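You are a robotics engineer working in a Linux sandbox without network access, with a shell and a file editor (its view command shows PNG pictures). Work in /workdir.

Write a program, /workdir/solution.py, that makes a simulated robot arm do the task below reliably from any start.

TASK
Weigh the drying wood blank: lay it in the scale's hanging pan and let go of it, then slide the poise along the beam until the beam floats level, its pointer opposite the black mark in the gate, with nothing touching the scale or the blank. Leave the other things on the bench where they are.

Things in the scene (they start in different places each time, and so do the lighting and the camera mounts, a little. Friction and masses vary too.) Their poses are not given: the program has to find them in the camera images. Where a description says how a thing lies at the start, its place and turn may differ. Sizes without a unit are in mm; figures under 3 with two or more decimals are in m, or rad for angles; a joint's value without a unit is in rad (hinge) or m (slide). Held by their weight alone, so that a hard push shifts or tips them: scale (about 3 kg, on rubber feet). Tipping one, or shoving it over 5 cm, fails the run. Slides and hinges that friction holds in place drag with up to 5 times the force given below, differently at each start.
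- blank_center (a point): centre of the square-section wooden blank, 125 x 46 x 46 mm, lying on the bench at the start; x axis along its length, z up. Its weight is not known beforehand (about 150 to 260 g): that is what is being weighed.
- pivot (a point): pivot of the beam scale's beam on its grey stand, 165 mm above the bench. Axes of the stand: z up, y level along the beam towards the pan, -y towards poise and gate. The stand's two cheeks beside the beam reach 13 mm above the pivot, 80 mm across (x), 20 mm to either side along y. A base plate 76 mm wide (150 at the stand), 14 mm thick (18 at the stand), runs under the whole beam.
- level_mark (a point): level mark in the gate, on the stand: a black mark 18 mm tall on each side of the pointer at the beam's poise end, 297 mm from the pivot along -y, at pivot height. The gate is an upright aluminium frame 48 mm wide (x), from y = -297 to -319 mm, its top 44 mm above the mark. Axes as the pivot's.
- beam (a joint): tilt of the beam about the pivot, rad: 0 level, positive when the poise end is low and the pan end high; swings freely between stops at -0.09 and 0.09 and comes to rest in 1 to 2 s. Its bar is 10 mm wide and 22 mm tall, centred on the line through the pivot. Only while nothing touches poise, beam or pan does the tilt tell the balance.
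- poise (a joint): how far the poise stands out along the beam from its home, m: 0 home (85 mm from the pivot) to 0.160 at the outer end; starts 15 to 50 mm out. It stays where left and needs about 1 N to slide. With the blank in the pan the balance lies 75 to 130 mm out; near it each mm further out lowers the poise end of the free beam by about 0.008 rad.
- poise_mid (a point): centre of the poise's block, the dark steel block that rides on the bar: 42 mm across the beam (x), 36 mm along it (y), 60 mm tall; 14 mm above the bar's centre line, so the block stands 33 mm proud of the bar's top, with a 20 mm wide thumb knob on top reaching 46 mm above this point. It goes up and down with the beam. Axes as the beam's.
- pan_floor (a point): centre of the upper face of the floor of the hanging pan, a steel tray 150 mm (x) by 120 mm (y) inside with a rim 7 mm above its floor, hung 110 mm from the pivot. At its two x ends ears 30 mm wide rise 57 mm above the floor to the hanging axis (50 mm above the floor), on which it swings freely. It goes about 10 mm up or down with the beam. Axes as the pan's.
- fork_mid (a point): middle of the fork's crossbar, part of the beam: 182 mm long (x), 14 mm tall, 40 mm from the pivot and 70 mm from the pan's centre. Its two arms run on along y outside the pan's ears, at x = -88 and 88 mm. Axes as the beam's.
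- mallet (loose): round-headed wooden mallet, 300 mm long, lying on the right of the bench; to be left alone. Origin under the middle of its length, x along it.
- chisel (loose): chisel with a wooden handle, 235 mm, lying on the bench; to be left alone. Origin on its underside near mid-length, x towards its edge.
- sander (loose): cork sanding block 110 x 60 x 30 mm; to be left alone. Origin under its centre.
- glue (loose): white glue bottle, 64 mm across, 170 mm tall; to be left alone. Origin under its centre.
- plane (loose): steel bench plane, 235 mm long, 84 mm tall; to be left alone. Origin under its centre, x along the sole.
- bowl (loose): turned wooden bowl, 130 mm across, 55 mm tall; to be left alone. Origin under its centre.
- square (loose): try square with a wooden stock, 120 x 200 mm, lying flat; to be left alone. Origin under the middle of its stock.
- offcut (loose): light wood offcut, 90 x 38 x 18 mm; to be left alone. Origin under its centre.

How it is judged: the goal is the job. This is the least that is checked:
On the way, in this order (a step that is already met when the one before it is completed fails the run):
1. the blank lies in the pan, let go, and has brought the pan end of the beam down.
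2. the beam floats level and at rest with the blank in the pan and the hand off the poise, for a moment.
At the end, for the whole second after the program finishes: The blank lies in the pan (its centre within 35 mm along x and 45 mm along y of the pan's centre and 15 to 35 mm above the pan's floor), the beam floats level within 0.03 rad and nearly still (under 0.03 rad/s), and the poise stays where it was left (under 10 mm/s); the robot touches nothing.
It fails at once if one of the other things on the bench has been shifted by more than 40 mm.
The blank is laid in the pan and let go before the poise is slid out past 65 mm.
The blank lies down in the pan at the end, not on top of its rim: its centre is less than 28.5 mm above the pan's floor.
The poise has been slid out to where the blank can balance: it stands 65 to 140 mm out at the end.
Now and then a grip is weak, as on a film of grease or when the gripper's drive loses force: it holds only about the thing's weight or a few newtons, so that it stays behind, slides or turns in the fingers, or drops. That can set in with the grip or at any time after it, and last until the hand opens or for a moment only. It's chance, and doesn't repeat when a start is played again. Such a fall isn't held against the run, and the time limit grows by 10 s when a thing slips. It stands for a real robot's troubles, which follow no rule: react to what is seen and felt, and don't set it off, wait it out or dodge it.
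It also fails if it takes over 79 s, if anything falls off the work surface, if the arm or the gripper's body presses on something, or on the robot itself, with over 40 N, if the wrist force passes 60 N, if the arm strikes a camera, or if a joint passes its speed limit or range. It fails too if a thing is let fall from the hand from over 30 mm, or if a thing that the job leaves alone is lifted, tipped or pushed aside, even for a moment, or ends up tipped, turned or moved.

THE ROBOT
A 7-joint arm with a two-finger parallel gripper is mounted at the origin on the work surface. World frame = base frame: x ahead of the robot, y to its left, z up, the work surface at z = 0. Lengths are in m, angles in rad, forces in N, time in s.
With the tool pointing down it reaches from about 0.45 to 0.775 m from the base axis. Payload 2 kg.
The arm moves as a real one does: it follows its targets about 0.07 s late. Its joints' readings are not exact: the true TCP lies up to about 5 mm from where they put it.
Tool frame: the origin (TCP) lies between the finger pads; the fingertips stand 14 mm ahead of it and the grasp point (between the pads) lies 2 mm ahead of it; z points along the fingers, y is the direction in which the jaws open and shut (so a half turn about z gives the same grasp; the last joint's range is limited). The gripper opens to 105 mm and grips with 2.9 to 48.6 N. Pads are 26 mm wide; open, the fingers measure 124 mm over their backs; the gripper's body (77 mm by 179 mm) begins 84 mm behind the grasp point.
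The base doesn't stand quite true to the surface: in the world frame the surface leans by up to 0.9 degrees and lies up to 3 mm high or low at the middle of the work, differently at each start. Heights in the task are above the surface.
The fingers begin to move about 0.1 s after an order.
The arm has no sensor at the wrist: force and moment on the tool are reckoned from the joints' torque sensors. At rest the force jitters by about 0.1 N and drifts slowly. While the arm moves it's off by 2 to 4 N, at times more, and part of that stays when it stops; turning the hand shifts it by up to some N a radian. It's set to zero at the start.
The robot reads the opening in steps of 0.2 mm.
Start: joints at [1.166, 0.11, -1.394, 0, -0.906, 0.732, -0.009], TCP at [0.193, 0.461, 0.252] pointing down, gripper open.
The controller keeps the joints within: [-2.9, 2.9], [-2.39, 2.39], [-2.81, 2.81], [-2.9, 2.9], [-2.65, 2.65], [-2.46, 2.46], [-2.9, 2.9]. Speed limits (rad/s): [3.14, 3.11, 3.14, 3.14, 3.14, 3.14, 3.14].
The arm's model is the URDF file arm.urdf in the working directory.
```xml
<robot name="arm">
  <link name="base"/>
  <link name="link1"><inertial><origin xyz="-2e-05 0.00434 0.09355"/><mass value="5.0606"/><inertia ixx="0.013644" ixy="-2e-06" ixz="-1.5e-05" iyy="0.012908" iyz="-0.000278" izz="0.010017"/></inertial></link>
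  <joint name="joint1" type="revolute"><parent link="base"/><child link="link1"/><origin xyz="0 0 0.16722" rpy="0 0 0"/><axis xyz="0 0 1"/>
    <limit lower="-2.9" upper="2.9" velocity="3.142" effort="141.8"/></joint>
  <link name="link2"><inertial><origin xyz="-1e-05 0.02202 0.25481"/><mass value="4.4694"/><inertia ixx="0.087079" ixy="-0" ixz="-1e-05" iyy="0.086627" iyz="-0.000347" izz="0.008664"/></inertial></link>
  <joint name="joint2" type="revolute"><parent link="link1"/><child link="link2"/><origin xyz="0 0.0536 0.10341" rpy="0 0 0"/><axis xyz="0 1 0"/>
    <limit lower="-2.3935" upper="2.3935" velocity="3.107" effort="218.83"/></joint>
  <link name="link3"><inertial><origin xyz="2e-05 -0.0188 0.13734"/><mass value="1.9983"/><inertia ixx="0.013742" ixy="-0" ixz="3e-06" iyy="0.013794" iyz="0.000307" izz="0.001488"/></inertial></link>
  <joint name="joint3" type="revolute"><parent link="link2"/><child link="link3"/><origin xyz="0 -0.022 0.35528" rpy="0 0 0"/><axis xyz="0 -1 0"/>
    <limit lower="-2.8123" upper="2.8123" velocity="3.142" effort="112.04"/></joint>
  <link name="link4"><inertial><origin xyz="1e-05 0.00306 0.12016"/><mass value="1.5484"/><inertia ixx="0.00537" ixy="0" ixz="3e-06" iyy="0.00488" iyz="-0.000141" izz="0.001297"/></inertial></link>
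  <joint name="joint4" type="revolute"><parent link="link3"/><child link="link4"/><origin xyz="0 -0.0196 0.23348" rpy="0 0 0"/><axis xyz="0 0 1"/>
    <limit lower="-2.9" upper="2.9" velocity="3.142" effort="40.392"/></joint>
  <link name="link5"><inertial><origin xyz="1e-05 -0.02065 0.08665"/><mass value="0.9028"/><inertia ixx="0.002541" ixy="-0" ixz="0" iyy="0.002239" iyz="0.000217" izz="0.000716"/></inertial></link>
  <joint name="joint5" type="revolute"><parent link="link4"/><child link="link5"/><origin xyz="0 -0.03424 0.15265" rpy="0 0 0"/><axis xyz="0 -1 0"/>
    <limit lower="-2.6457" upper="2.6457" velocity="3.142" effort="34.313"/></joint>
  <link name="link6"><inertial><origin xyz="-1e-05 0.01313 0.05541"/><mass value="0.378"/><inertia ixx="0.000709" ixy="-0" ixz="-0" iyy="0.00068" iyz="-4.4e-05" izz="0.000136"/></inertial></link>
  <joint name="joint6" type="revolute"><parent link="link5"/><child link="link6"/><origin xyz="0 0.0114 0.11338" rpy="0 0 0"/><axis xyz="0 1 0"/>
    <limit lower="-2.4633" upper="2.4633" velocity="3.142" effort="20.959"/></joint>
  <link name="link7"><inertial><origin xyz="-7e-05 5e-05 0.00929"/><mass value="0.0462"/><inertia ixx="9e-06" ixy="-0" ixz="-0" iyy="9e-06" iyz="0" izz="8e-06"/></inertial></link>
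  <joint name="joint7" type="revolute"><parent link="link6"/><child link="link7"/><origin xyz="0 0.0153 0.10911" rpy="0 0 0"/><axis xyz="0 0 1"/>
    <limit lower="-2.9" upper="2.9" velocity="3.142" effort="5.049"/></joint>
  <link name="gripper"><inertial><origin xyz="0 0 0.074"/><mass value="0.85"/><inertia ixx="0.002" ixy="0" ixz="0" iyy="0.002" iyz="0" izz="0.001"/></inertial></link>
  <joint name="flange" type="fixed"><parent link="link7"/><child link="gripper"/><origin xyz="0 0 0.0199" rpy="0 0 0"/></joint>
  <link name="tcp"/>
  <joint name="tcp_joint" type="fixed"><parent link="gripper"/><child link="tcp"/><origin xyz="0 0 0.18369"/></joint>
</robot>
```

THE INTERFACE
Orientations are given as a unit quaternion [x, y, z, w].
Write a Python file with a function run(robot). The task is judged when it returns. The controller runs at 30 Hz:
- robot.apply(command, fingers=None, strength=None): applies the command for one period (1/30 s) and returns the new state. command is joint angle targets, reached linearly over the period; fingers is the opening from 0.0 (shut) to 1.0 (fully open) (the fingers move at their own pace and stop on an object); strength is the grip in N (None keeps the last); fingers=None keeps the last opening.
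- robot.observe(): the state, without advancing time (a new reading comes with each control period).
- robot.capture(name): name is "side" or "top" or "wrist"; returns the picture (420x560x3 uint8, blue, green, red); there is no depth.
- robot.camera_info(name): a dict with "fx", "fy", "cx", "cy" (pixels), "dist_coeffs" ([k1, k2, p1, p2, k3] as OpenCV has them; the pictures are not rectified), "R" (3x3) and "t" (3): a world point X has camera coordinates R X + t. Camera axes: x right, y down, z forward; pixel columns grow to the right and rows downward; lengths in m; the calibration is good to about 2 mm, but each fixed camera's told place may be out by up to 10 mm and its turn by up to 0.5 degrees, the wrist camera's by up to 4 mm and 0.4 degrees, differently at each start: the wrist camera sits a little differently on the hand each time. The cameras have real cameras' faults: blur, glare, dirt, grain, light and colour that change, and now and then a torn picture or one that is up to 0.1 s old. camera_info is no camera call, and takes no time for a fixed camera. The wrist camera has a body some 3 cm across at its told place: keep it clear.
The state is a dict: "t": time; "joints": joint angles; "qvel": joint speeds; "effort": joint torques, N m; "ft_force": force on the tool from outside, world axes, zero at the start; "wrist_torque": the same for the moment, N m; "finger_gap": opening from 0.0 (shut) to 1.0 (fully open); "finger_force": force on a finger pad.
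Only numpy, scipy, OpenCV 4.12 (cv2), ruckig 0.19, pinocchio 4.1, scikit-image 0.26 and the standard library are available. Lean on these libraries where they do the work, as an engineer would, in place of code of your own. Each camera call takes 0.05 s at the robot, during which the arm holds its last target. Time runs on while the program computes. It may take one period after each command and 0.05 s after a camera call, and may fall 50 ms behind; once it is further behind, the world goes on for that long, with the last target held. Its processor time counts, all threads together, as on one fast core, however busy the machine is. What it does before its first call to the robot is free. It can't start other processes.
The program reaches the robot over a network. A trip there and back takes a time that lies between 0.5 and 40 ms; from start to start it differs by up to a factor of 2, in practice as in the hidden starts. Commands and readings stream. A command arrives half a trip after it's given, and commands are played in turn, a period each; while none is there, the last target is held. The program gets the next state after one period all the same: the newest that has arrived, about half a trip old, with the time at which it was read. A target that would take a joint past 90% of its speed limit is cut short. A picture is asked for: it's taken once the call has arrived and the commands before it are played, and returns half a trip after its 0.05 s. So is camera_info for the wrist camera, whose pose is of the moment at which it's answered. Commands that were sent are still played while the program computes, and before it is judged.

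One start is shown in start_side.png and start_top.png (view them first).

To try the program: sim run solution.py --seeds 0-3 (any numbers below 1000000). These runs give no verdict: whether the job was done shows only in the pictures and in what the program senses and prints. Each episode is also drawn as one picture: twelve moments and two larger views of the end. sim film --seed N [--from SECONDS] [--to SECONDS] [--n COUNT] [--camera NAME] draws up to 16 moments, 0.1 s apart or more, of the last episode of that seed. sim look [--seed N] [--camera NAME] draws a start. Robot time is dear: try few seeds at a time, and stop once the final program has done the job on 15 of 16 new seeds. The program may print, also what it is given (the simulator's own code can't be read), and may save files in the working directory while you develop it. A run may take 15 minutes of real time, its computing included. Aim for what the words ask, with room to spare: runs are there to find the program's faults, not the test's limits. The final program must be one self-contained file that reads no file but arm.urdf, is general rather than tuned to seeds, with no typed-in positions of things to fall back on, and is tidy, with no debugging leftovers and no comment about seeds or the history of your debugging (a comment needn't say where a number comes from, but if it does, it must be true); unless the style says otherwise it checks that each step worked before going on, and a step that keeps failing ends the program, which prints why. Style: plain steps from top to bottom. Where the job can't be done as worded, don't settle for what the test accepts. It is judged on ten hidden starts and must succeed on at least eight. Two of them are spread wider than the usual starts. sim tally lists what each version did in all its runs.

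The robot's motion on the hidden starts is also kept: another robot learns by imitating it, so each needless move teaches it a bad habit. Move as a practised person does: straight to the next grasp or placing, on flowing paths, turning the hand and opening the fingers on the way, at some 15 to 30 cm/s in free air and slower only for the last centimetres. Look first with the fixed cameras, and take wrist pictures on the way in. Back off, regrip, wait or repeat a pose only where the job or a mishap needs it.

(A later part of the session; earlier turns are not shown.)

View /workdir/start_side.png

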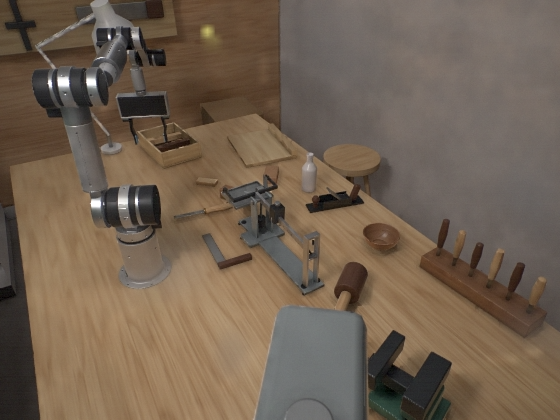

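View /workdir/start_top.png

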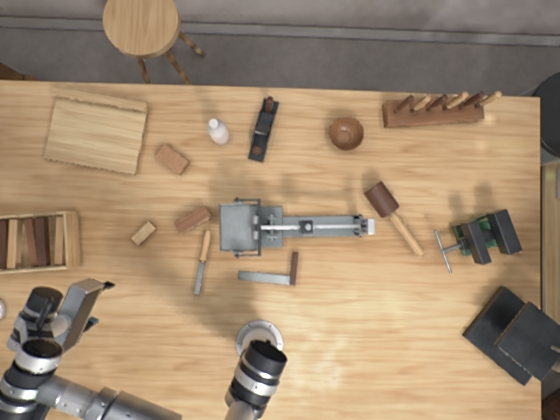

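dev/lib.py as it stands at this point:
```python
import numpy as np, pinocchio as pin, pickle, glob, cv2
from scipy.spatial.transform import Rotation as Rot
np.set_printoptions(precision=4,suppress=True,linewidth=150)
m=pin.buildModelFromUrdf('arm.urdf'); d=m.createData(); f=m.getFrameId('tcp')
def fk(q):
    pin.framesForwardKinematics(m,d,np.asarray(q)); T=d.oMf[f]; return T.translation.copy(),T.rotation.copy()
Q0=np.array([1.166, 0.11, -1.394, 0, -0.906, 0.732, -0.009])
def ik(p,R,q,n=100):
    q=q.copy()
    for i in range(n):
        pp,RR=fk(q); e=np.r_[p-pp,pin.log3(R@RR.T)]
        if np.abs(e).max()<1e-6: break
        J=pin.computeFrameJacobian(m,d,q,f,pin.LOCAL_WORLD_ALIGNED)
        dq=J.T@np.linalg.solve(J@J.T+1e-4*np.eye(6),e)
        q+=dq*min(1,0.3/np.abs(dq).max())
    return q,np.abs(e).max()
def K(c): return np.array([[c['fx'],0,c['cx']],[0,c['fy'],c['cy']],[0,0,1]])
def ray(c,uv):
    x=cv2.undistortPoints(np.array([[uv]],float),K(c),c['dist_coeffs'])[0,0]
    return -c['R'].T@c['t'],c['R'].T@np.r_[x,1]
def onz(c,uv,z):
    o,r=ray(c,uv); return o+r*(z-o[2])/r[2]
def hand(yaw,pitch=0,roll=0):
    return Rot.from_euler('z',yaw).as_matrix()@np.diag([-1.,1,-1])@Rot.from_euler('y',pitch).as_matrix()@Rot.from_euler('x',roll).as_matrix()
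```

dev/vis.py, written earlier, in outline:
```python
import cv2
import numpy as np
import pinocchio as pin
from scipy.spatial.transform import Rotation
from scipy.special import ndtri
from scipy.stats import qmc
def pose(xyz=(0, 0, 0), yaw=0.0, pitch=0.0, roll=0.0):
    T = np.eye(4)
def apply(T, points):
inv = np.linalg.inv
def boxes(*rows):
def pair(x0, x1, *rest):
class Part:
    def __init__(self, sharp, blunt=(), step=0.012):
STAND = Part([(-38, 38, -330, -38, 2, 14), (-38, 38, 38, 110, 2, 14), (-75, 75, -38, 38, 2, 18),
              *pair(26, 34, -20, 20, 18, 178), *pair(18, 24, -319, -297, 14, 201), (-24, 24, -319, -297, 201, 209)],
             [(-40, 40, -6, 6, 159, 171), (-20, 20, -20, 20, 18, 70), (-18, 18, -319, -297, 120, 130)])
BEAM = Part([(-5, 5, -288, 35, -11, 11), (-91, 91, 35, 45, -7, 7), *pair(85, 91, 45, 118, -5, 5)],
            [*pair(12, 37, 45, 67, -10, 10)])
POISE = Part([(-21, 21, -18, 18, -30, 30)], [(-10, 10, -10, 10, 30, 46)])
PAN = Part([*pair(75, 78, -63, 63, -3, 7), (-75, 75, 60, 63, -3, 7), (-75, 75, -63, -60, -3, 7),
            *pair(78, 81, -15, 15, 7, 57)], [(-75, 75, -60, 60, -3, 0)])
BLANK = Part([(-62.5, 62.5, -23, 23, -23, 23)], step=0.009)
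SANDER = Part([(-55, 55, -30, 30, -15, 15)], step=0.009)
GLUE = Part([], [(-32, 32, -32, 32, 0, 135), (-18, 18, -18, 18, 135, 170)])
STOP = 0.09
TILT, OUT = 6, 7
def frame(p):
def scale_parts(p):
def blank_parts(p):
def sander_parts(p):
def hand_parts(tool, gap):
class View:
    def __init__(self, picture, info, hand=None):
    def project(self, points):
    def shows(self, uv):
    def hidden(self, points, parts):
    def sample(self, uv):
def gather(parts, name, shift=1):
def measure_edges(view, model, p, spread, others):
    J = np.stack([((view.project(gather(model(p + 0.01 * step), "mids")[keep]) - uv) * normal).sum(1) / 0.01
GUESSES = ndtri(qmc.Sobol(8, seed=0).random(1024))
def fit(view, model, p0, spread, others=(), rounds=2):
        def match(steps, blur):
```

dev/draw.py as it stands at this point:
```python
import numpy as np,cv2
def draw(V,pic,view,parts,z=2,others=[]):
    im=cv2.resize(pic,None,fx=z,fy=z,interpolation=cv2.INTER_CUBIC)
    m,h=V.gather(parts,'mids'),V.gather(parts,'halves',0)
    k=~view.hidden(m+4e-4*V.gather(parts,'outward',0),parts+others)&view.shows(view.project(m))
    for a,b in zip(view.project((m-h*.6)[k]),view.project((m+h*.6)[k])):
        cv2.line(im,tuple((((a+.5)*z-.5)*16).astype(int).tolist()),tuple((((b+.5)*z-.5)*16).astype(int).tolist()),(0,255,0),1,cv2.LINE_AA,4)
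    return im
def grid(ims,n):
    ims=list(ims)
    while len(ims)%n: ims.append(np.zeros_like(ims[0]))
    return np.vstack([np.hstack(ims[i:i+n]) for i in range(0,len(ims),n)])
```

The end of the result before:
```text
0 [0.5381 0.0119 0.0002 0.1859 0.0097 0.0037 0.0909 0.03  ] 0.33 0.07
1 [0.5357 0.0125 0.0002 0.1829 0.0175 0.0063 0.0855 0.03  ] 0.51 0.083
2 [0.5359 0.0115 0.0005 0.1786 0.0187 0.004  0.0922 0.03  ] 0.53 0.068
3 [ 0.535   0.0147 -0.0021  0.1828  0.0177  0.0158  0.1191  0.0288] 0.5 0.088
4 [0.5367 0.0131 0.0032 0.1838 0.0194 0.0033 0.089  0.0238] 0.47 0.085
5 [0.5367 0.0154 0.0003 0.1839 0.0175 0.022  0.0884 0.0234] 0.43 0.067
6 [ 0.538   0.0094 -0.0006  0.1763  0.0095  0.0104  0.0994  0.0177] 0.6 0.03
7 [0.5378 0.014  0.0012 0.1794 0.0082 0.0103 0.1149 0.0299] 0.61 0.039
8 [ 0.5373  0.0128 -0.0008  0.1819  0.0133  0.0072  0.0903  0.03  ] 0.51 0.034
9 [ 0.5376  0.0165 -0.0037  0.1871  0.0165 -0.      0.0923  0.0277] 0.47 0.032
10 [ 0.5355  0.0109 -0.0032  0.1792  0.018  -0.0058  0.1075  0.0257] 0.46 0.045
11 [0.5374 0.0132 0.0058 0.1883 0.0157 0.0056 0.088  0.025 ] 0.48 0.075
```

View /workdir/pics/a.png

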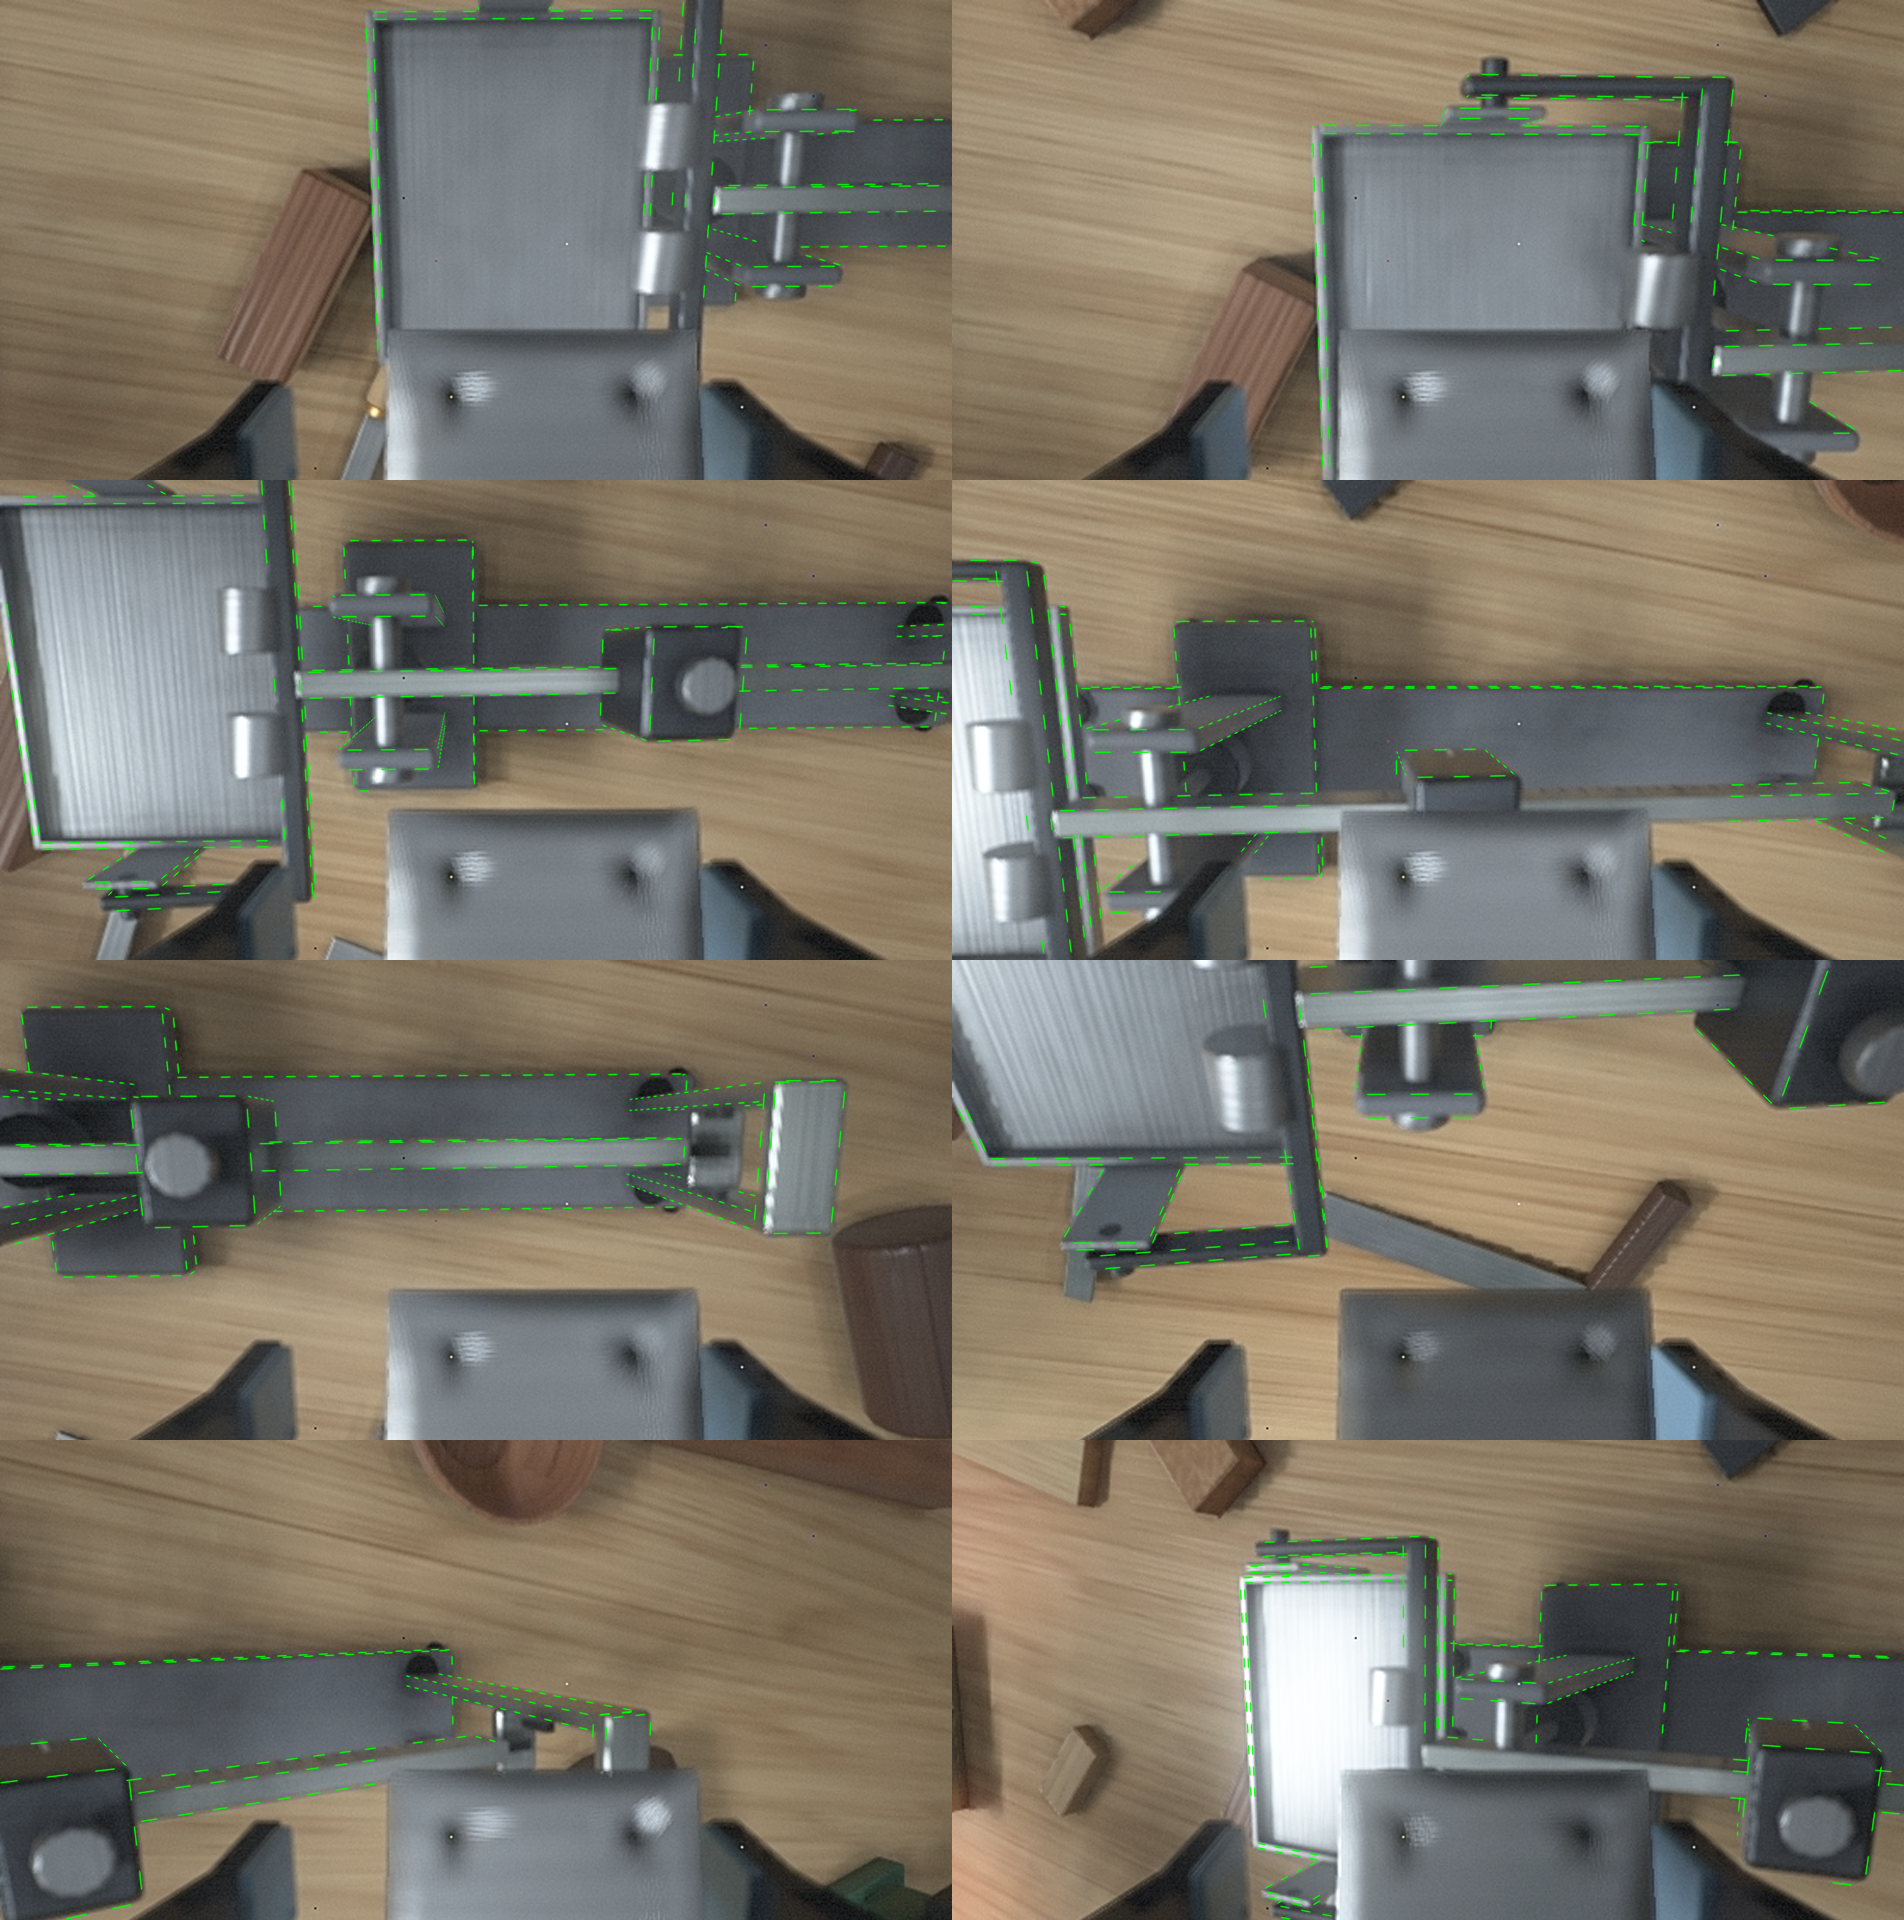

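```bash
cd /workdir; cat >> dev/vis.py <<'E'


CELL = 0.004
REGION = (0.25, 0.95, -0.45, 0.65)


def sweep(view, cue, rectangles, yaws, count, region=REGION):
    """Best places (x, y, yaw, score) for an outline, given as level rectangles (z, x0, x1, y0, y1),
    inside which the cue picture is higher than around it."""
    x0, x1, y0, y1 = region
    size = int((y1 - y0) / CELL), int((x1 - x0) / CELL)
    half = int(max(np.hypot(r[i], r[j]) for r in rectangles for i in (1, 2) for j in (3, 4)) / CELL) + 6
    scores = np.zeros((len(yaws), size[1], size[0]), np.float32)
    for z, a, b, c, d in rectangles:
        H = view.K @ np.c_[view.R[:, 1] * CELL, view.R[:, 0] * CELL, view.R @ (x0, y0, z) + view.t]
        flat = cv2.warpPerspective(cue, H, size, flags=cv2.INTER_LINEAR | cv2.WARP_INVERSE_MAP, borderMode=cv2.BORDER_REPLICATE)
        detail = np.tanh((cv2.GaussianBlur(flat, (0, 0), 0.7) - cv2.GaussianBlur(flat, (0, 0), 3.5)) / 0.06)
        for k, yaw in enumerate(yaws):
            corners = apply(pose(yaw=yaw), np.array([(a, c, 0), (a, d, 0), (b, d, 0), (b, c, 0)]))[:, 1::-1]
            mask = np.zeros((2 * half + 1,) * 2, np.uint8)
            cv2.fillConvexPoly(mask, np.int32((corners / CELL + half) * 16), 255, cv2.LINE_8, 4)
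            kernel = mask - cv2.GaussianBlur(np.float32(mask), (0, 0), 2.5)
            scores[k] += cv2.filter2D(detail, -1, kernel / np.abs(kernel).sum(), borderType=cv2.BORDER_CONSTANT)
    best, turn, found = scores.max(axis=0) / len(rectangles), scores.argmax(axis=0), []
    for _ in range(count):
        _, score, _, (col, row) = cv2.minMaxLoc(best)
        found.append((x0 + row * CELL, y0 + col * CELL, yaws[turn[row, col]], score))
        cv2.circle(best, (col, row), int(0.04 / CELL), -1, -1)
    return found
E
cat > dev/b.py <<'E'
import sys,time; sys.path.insert(0,'dev')
from lib import *
import vis as V
from draw import *
D=pickle.load(open(sorted(glob.glob('data/p0_*'))[0],'rb')); c=D['top_i']
ims=[];res=[]
for s in range(112):
    pic=cv2.imread('looks/top_%d.png'%s); t=time.process_time()
    v=V.View(pic,c); B,G,R=cv2.split(v.image)
    cand=V.sweep(v,B-R,[(0.132,-.078,.078,.047,.173),(0.014,-.038,.038,-.33,0.0)],np.arange(-.7,.71,.05),1)[0]
    p,sup=V.fit(v,V.scale_parts,[*cand[:2],0,cand[2],0,0,.09,.032],[.005,.005,.002,.025,.003,.003,.001,.012])
    t1=time.process_time()-t
    sc=V.scale_parts(p)
    cs=V.sweep(v,0.5*R-G+0*B-0.0,[(0.04,-.0625,.0625,-.025,.025)],np.arange(0,np.pi,np.pi/24),6,(.3,.9,.0,.6))
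    row=[]
    for x,y,yaw,sco in cs:
        sp=[.005,.005,.001,.07,.002,.002]
        b,sb=V.fit(v,V.blank_parts,[x,y,.023,yaw,0,0],sp,sc)
        a,sa=V.fit(v,V.sander_parts,[x,y,.015,yaw,0,0],sp,sc)
        row.append((sco,b,sb,a,sa))
    print(s,round(cand[3],2),round(sup,2),p[[0,1,3,7]].round(3),'|',' '.join('(%.2f %.2f: %.2f %.2f %.2f)'%(r[1][0],r[1][1],r[0],r[2],r[4]) for r in row[:4]),round(t1,2),round(time.process_time()-t,2))
    best=max(row,key=lambda r:r[0]+r[2]-0.7*r[4])
    und=cv2.undistort(pic,v.K,c['dist_coeffs'])
    im=draw(V,und,v,sc+V.blank_parts(best[1]),z=1.5)[170:460,150:600].copy(); cv2.putText(im,str(s),(3,280),0,0.6,(255,0,0),2)
    ims.append(im); res.append((p,best[1]))
pickle.dump(res,open('data/layouts.pkl','wb'))
for j in range(4): cv2.imwrite('pics/m%d.png'%j,grid(ims[28*j:28*j+28],4))
E
OMP_NUM_THREADS=1 python3 dev/b.py > b.txt; head -60 b.txt
```

View /workdir/pics/m0.png

```text
0 0.35 0.48 [ 0.522  0.047 -0.203  0.044] | (0.48 0.39: 0.26 0.45 0.33) (0.83 0.52: 0.22 0.33 0.24) (0.83 0.48: 0.21 0.29 0.37) (0.74 0.42: 0.20 0.29 0.29) 0.6 0.79
1 0.39 0.45 [ 0.546 -0.002  0.191  0.023] | (0.45 0.21: 0.28 0.37 0.40) (0.91 0.52: 0.26 0.43 0.30) (0.80 0.40: 0.26 0.30 0.23) (0.73 0.40: 0.24 0.33 0.32) 0.4 0.59
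2 0.33 0.43 [ 0.447 -0.144 -0.191  0.031] | (0.52 0.26: 0.26 0.31 0.33) (0.67 0.38: 0.23 0.32 0.33) (0.71 0.42: 0.22 0.35 0.38) (0.75 0.41: 0.22 0.29 0.29) 0.4 0.58
3 0.37 0.42 [ 0.495 -0.086  0.002  0.028] | (0.62 0.18: 0.35 0.56 0.40) (0.77 0.37: 0.21 0.28 0.29) (0.71 0.38: 0.21 0.29 0.28) (0.66 0.23: 0.21 0.42 0.33) 0.41 0.62
4 0.4 0.49 [ 0.43  -0.001 -0.142  0.035] | (0.51 0.31: 0.28 0.39 0.31) (0.72 0.38: 0.24 0.31 0.29) (0.67 0.39: 0.24 0.33 0.28) (0.79 0.37: 0.21 0.26 0.30) 0.41 0.6
5 0.36 0.5 [ 0.611  0.06  -0.083  0.03 ] | (0.66 0.06: 0.26 0.32 0.24) (0.46 0.28: 0.24 0.32 0.28) (0.72 0.42: 0.23 0.31 0.29) (0.60 0.10: 0.23 0.29 0.43) 0.42 0.6
6 0.33 0.48 [ 0.514 -0.161 -0.069  0.034] | (0.77 0.01: 0.32 0.48 0.47) (0.41 0.15: 0.25 0.24 0.23) (0.42 0.27: 0.23 0.42 0.34) (0.37 0.15: 0.20 0.18 0.17) 0.41 0.6
7 0.35 0.46 [ 0.602 -0.125 -0.147  0.025] | (0.62 0.51: 0.25 0.34 0.30) (0.71 0.38: 0.22 0.30 0.28) (0.47 0.42: 0.22 0.28 0.25) (0.75 0.38: 0.20 0.34 0.31) 0.41 0.6
8 0.36 0.48 [0.481 0.001 0.08  0.046] | (0.37 0.10: 0.24 0.43 0.26) (0.85 0.48: 0.23 0.29 0.38) (0.86 0.51: 0.22 0.34 0.24) (0.56 0.04: 0.22 0.14 0.14) 0.43 0.62
9 0.31 0.41 [ 0.583 -0.03   0.125  0.036] | (0.67 0.08: 0.22 0.57 0.54) (0.38 0.20: 0.21 0.25 0.17) (0.43 0.17: 0.21 0.22 0.19) (0.47 0.09: 0.20 0.24 0.23) 0.4 0.58
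10 0.34 0.41 [ 0.61  -0.085 -0.175  0.032] | (0.46 0.09: 0.22 0.27 0.26) (0.76 0.41: 0.19 0.32 0.33) (0.71 0.42: 0.19 0.28 0.26) (0.40 0.14: 0.18 0.26 0.14) 0.4 0.59
11 0.24 0.38 [ 0.546 -0.092 -0.187  0.028] | (0.47 0.06: 0.08 0.13 0.07) (0.60 0.10: 0.07 0.02 0.01) (0.71 0.02: 0.07 0.32 0.29) (0.55 0.11: 0.07 0.03 0.01) 0.41 0.58
12 0.42 0.53 [ 0.506 -0.009 -0.145  0.027] | (0.45 0.27: 0.36 0.40 0.36) (0.39 0.17: 0.28 0.43 0.42) (0.49 0.07: 0.25 0.64 0.60) (0.84 0.51: 0.24 0.30 0.22) 0.42 0.6
13 0.36 0.46 [ 0.48   0.011 -0.093  0.024] | (0.76 0.02: 0.26 0.40 0.54) (0.35 0.17: 0.23 0.34 0.34) (0.52 0.34: 0.21 0.28 0.22) (0.39 0.23: 0.20 0.23 0.25) 0.4 0.58
14 0.31 0.46 [ 0.487 -0.143  0.116  0.036] | (0.57 0.25: 0.21 0.30 0.24) (0.44 0.17: 0.20 0.31 0.28) (0.38 0.16: 0.20 0.29 0.29) (0.83 0.40: 0.18 0.29 0.33) 0.4 0.59
15 0.36 0.48 [ 0.589 -0.067 -0.207  0.031] | (0.55 0.37: 0.26 0.37 0.42) (0.39 0.11: 0.24 0.29 0.31) (0.36 0.15: 0.24 0.34 0.43) (0.46 0.15: 0.23 0.32 0.43) 0.4 0.59
16 0.42 0.49 [ 0.425  0.056 -0.054  0.032] | (0.44 0.41: 0.29 0.40 0.32) (0.45 0.06: 0.29 0.36 0.39) (0.88 0.53: 0.25 0.38 0.27) (0.65 0.39: 0.25 0.29 0.27) 0.39 0.58
17 0.34 0.47 [ 0.534 -0.055 -0.078  0.034] | (0.45 0.15: 0.20 0.28 0.27) (0.77 0.38: 0.20 0.32 0.28) (0.41 0.16: 0.18 0.25 0.24) (0.73 0.39: 0.17 0.29 0.28) 0.41 0.6
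18 0.38 0.45 [ 0.479 -0.098 -0.199  0.045] | (0.50 0.10: 0.25 0.21 0.25) (0.47 0.12: 0.24 0.31 0.31) (0.42 0.14: 0.22 0.27 0.28) (0.77 0.37: 0.21 0.29 0.28) 0.4 0.59
19 0.33 0.44 [ 0.524 -0.104 -0.183  0.037] | (0.60 0.54: 0.25 0.33 0.29) (0.82 0.51: 0.22 0.32 0.23) (0.68 0.42: 0.21 0.27 0.24) (0.73 0.41: 0.21 0.27 0.25) 0.45 0.65
20 0.4 0.46 [0.514 0.003 0.004 0.03 ] | (0.41 0.14: 0.24 0.40 0.49) (0.72 0.09: 0.24 0.40 0.36) (0.37 0.19: 0.23 0.34 0.34) (0.50 0.03: 0.20 0.30 0.41) 0.4 0.6
21 0.39 0.46 [ 0.552 -0.002 -0.157  0.039] | (0.73 -0.00: 0.24 0.51 0.52) (0.64 0.02: 0.22 0.36 0.29) (0.76 0.43: 0.21 0.28 0.30) (0.54 0.03: 0.21 0.45 0.49) 0.42 0.61
22 0.4 0.45 [ 0.571 -0.028  0.06   0.031] | (0.42 0.17: 0.29 0.37 0.27) (0.37 0.17: 0.26 0.32 0.28) (0.46 0.17: 0.25 0.41 0.37) (0.38 0.21: 0.24 0.50 0.34) 0.39 0.58
23 0.39 0.5 [ 0.539  0.024 -0.185  0.035] | (0.73 0.40: 0.22 0.33 0.38) (0.72 0.36: 0.22 0.27 0.42) (0.42 0.13: 0.22 0.26 0.30) (0.53 0.24: 0.21 0.27 0.23) 0.39 0.57
24 0.31 0.48 [ 0.46  -0.139 -0.032  0.034] | (0.58 0.19: 0.33 0.45 0.37) (0.85 0.51: 0.22 0.28 0.30) (0.83 0.44: 0.22 0.28 0.41) (0.43 0.06: 0.20 0.41 0.21) 0.39 0.57
25 0.32 0.45 [ 0.479 -0.153 -0.035  0.042] | (0.73 0.01: 0.26 0.50 0.50) (0.71 0.41: 0.24 0.29 0.29) (0.41 0.14: 0.23 0.37 0.40) (0.82 0.47: 0.22 0.26 0.40) 0.4 0.59
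26 0.35 0.45 [ 0.49  -0.004  0.059  0.039] | (0.74 0.01: 0.22 0.49 0.51) (0.57 0.11: 0.21 0.47 0.45) (0.85 0.48: 0.20 0.32 0.24) (0.85 0.45: 0.19 0.26 0.35) 0.39 0.57
27 0.41 0.46 [ 0.596 -0.01  -0.102  0.044] | (0.78 0.38: 0.26 0.34 0.38) (0.73 0.35: 0.25 0.32 0.37) (0.73 0.39: 0.23 0.30 0.30) (0.48 0.16: 0.21 0.27 0.28) 0.51 0.77
28 0.27 0.43 [ 0.623 -0.127 -0.205  0.039] | (0.61 0.09: 0.30 0.48 0.59) (0.66 0.08: 0.29 0.45 0.40) (0.71 0.07: 0.26 0.34 0.30) (0.47 0.43: 0.22 0.39 0.34) 0.41 0.59
29 0.37 0.47 [ 0.508 -0.021 -0.083  0.029] | (0.38 0.14: 0.29 0.35 0.33) (0.41 0.10: 0.21 0.40 0.38) (0.42 0.40: 0.21 0.36 0.31) (0.81 0.45: 0.20 0.30 0.37) 0.49 0.73
30 0.37 0.5 [ 0.542 -0.137  0.058  0.041] | (0.75 -0.00: 0.26 0.52 0.49) (0.42 0.18: 0.24 0.31 0.41) (0.69 0.42: 0.24 0.30 0.29) (0.38 0.20: 0.23 0.30 0.31) 0.44 0.66
31 0.31 0.42 [ 0.489 -0.095 -0.043  0.033] | (0.39 0.12: 0.25 0.27 0.27) (0.36 0.09: 0.23 0.31 0.33) (0.39 0.04: 0.21 0.36 0.29) (0.36 0.15: 0.19 0.24 0.34) 0.44 0.67
32 0.31 0.45 [ 0.486  0.09  -0.059  0.04 ] | (0.46 0.09: 0.27 0.26 0.24) (0.52 0.09: 0.22 0.17 0.48) (0.84 0.54: 0.19 0.25 0.21) (0.46 0.04: 0.19 0.23 0.22) 0.49 0.66
33 0.41 0.46 [ 0.584 -0.005 -0.125  0.037] | (0.50 0.44: 0.26 0.50 0.33) (0.74 0.40: 0.23 0.32 0.32) (0.64 0.53: 0.23 0.34 0.28) (0.71 0.09: 0.22 0.30 0.19) 0.41 0.66
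34 0.33 0.42 [ 0.595 -0.054  0.029  0.028] | (0.88 0.45: 0.22 0.39 0.27) (0.37 0.18: 0.22 0.31 0.28) (0.52 0.37: 0.21 0.42 0.34) (0.84 0.48: 0.20 0.35 0.34) 0.48 0.73
35 0.32 0.48 [ 0.534 -0.138  0.186  0.019] | (0.69 0.41: 0.19 0.28 0.28) (0.77 0.40: 0.18 0.27 0.28) (0.39 0.11: 0.18 0.24 0.24) (0.82 0.48: 0.17 0.32 0.33) 0.59 0.89
36 0.34 0.43 [ 0.62  -0.02  -0.063  0.04 ] | (0.45 0.33: 0.32 0.51 0.36) (0.85 0.49: 0.19 0.31 0.40) (0.73 0.08: 0.19 0.56 0.52) (0.77 0.07: 0.18 0.26 0.34) 0.58 0.86
37 0.4 0.49 [0.507 0.029 0.086 0.026] | (0.61 0.21: 0.36 0.53 0.49) (0.70 0.02: 0.33 0.52 0.51) (0.49 0.02: 0.23 0.38 0.29) (0.37 0.13: 0.23 0.24 0.26) 0.45 0.62
38 0.33 0.52 [ 0.489 -0.148  0.027  0.045] | (0.78 0.38: 0.21 0.28 0.29) (0.64 0.54: 0.19 0.28 0.27) (0.86 0.44: 0.19 0.27 0.41) (0.84 0.37: 0.19 0.26 0.23) 0.4 0.59
39 0.24 0.41 [ 0.511 -0.069 -0.078  0.031] | (0.38 0.12: 0.23 0.32 0.34) (0.72 0.41: 0.21 0.31 0.29) (0.86 0.46: 0.20 0.36 0.25) (0.41 0.16: 0.19 0.20 0.25) 0.39 0.58
40 0.31 0.5 [ 0.498 -0.132 -0.178  0.037] | (0.41 0.11: 0.23 0.29 0.23) (0.74 0.38: 0.20 0.29 0.28) (0.37 0.12: 0.19 0.20 0.14) (0.42 0.25: 0.19 0.26 0.26) 0.56 0.86
41 0.34 0.45 [0.603 0.078 0.12  0.045] | (0.65 0.09: 0.28 0.37 0.58) (0.61 0.41: 0.26 0.53 0.34) (0.59 0.08: 0.22 0.41 0.26) (0.75 0.41: 0.21 0.31 0.29) 0.4 0.57
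42 0.37 0.5 [ 0.499 -0.148  0.042  0.034] | (0.52 0.42: 0.25 0.42 0.28) (0.44 0.16: 0.20 0.25 0.24) (0.74 0.35: 0.19 0.26 0.31) (0.39 0.20: 0.19 0.32 0.36) 0.38 0.56
43 0.37 0.46 [ 0.51  -0.093  0.114  0.035] | (0.41 0.11: 0.24 0.34 0.29) (0.74 0.41: 0.21 0.30 0.31) (0.79 0.40: 0.20 0.27 0.25) (0.46 0.34: 0.20 0.30 0.27) 0.41 0.6
44 0.33 0.46 [ 0.514 -0.006  0.209  0.03 ] | (0.75 -0.00: 0.24 0.51 0.50) (0.81 0.50: 0.19 0.32 0.29) (0.45 0.01: 0.18 0.09 0.11) (0.39 0.10: 0.18 0.42 0.34) 0.39 0.58
45 0.41 0.47 [0.509 0.012 0.112 0.033] | (0.75 0.39: 0.22 0.31 0.31) (0.69 0.40: 0.21 0.29 0.27) (0.81 0.38: 0.21 0.27 0.23) (0.88 0.49: 0.21 0.41 0.24) 0.45 0.63
46 0.4 0.45 [0.578 0.034 0.052 0.046] | (0.57 0.02: 0.27 0.45 0.18) (0.62 0.03: 0.27 0.51 0.38) (0.56 0.07: 0.20 0.39 0.18) (0.67 0.16: 0.20 0.42 0.44) 0.39 0.56
47 0.32 0.44 [ 0.508 -0.137 -0.14   0.029] | (0.59 0.24: 0.20 0.26 0.20) (0.44 0.11: 0.16 0.22 0.23) (0.39 0.14: 0.16 0.24 0.19) (0.40 0.09: 0.15 0.26 0.27) 0.4 0.58
48 0.33 0.43 [ 0.563 -0.121  0.041  0.037] | (0.45 0.28: 0.34 0.47 0.38) (0.77 0.39: 0.20 0.28 0.28) (0.86 0.44: 0.20 0.28 0.30) (0.71 0.40: 0.19 0.26 0.23) 0.4 0.58
49 0.4 0.45 [0.572 0.022 0.057 0.036] | (0.74 0.04: 0.29 0.48 0.40) (0.66 0.06: 0.27 0.37 0.32) (0.82 0.48: 0.25 0.34 0.24) (0.66 0.40: 0.23 0.32 0.30) 0.42 0.61
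50 0.39 0.47 [ 0.566 -0.008  0.184  0.025] | (0.44 0.11: 0.23 0.31 0.30) (0.41 0.14: 0.23 0.30 0.26) (0.74 -0.00: 0.22 0.46 0.57) (0.84 0.48: 0.21 0.29 0.34) 0.48 0.66
51 0.34 0.44 [ 0.45  -0.099 -0.139  0.04 ] | (0.87 0.45: 0.24 0.39 0.26) (0.74 0.40: 0.22 0.29 0.26) (0.44 0.11: 0.22 0.37 0.32) (0.84 0.49: 0.21 0.34 0.33) 0.41 0.6
52 0.39 0.46 [ 0.571 -0.051 -0.201  0.035] | (0.60 0.30: 0.24 0.43 0.28) (0.42 0.13: 0.21 0.23 0.24) (0.82 0.52: 0.20 0.34 0.27) (0.76 -0.00: 0.20 0.52 0.46) 0.39 0.58
53 0.42 0.41 [0.589 0.066 0.193 0.034] | (0.58 0.06: 0.32 0.49 0.27) (0.64 0.07: 0.29 0.41 0.37) (0.47 0.18: 0.25 0.21 0.16) (0.77 0.44: 0.24 0.35 0.30) 0.4 0.57
54 0.39 0.43 [0.463 0.007 0.034 0.028] | (0.62 0.25: 0.34 0.61 0.38) (0.35 0.12: 0.29 0.37 0.32) (0.75 0.41: 0.24 0.29 0.28) (0.85 0.51: 0.22 0.38 0.33) 0.4 0.58
55 0.35 0.44 [ 0.472  0.036 -0.13   0.029] | (0.44 0.03: 0.23 0.30 0.39) (0.86 0.49: 0.22 0.33 0.33) (0.79 0.39: 0.21 0.27 0.25) (0.41 0.15: 0.21 0.29 0.37) 0.4 0.57
56 0.37 0.42 [ 0.455 -0.021  0.112  0.03 ] | (0.81 0.04: 0.45 0.60 0.56) (0.71 0.03: 0.33 0.51 0.52) (0.77 0.03: 0.33 0.51 0.48) (0.67 0.03: 0.29 0.46 0.38) 0.4 0.59
57 0.35 0.47 [0.62  0.017 0.036 0.027] | (0.42 0.34: 0.26 0.36 0.28) (0.67 0.01: 0.18 0.24 0.30) (0.35 0.10: 0.18 0.24 0.24) (0.64 0.05: 0.18 0.11 0.25) 0.4 0.57
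58 0.39 0.51 [ 0.453  0.027 -0.145  0.041] | (0.45 0.26: 0.31 0.49 0.36) (0.43 0.11: 0.24 0.00 0.44) (0.45 0.02: 0.23 0.43 0.19) (0.71 0.37: 0.22 0.32 0.30) 0.39 0.58
59 0.31 0.42 [ 0.599  0.063 -0.08   0.024] | (0.65 0.06: 0.26 0.46 0.35) (0.59 0.06: 0.24 0.34 0.19) (0.78 0.01: 0.18 0.44 0.53) (0.59 0.11: 0.17 0.35 0.06) 0.44 0.67
```

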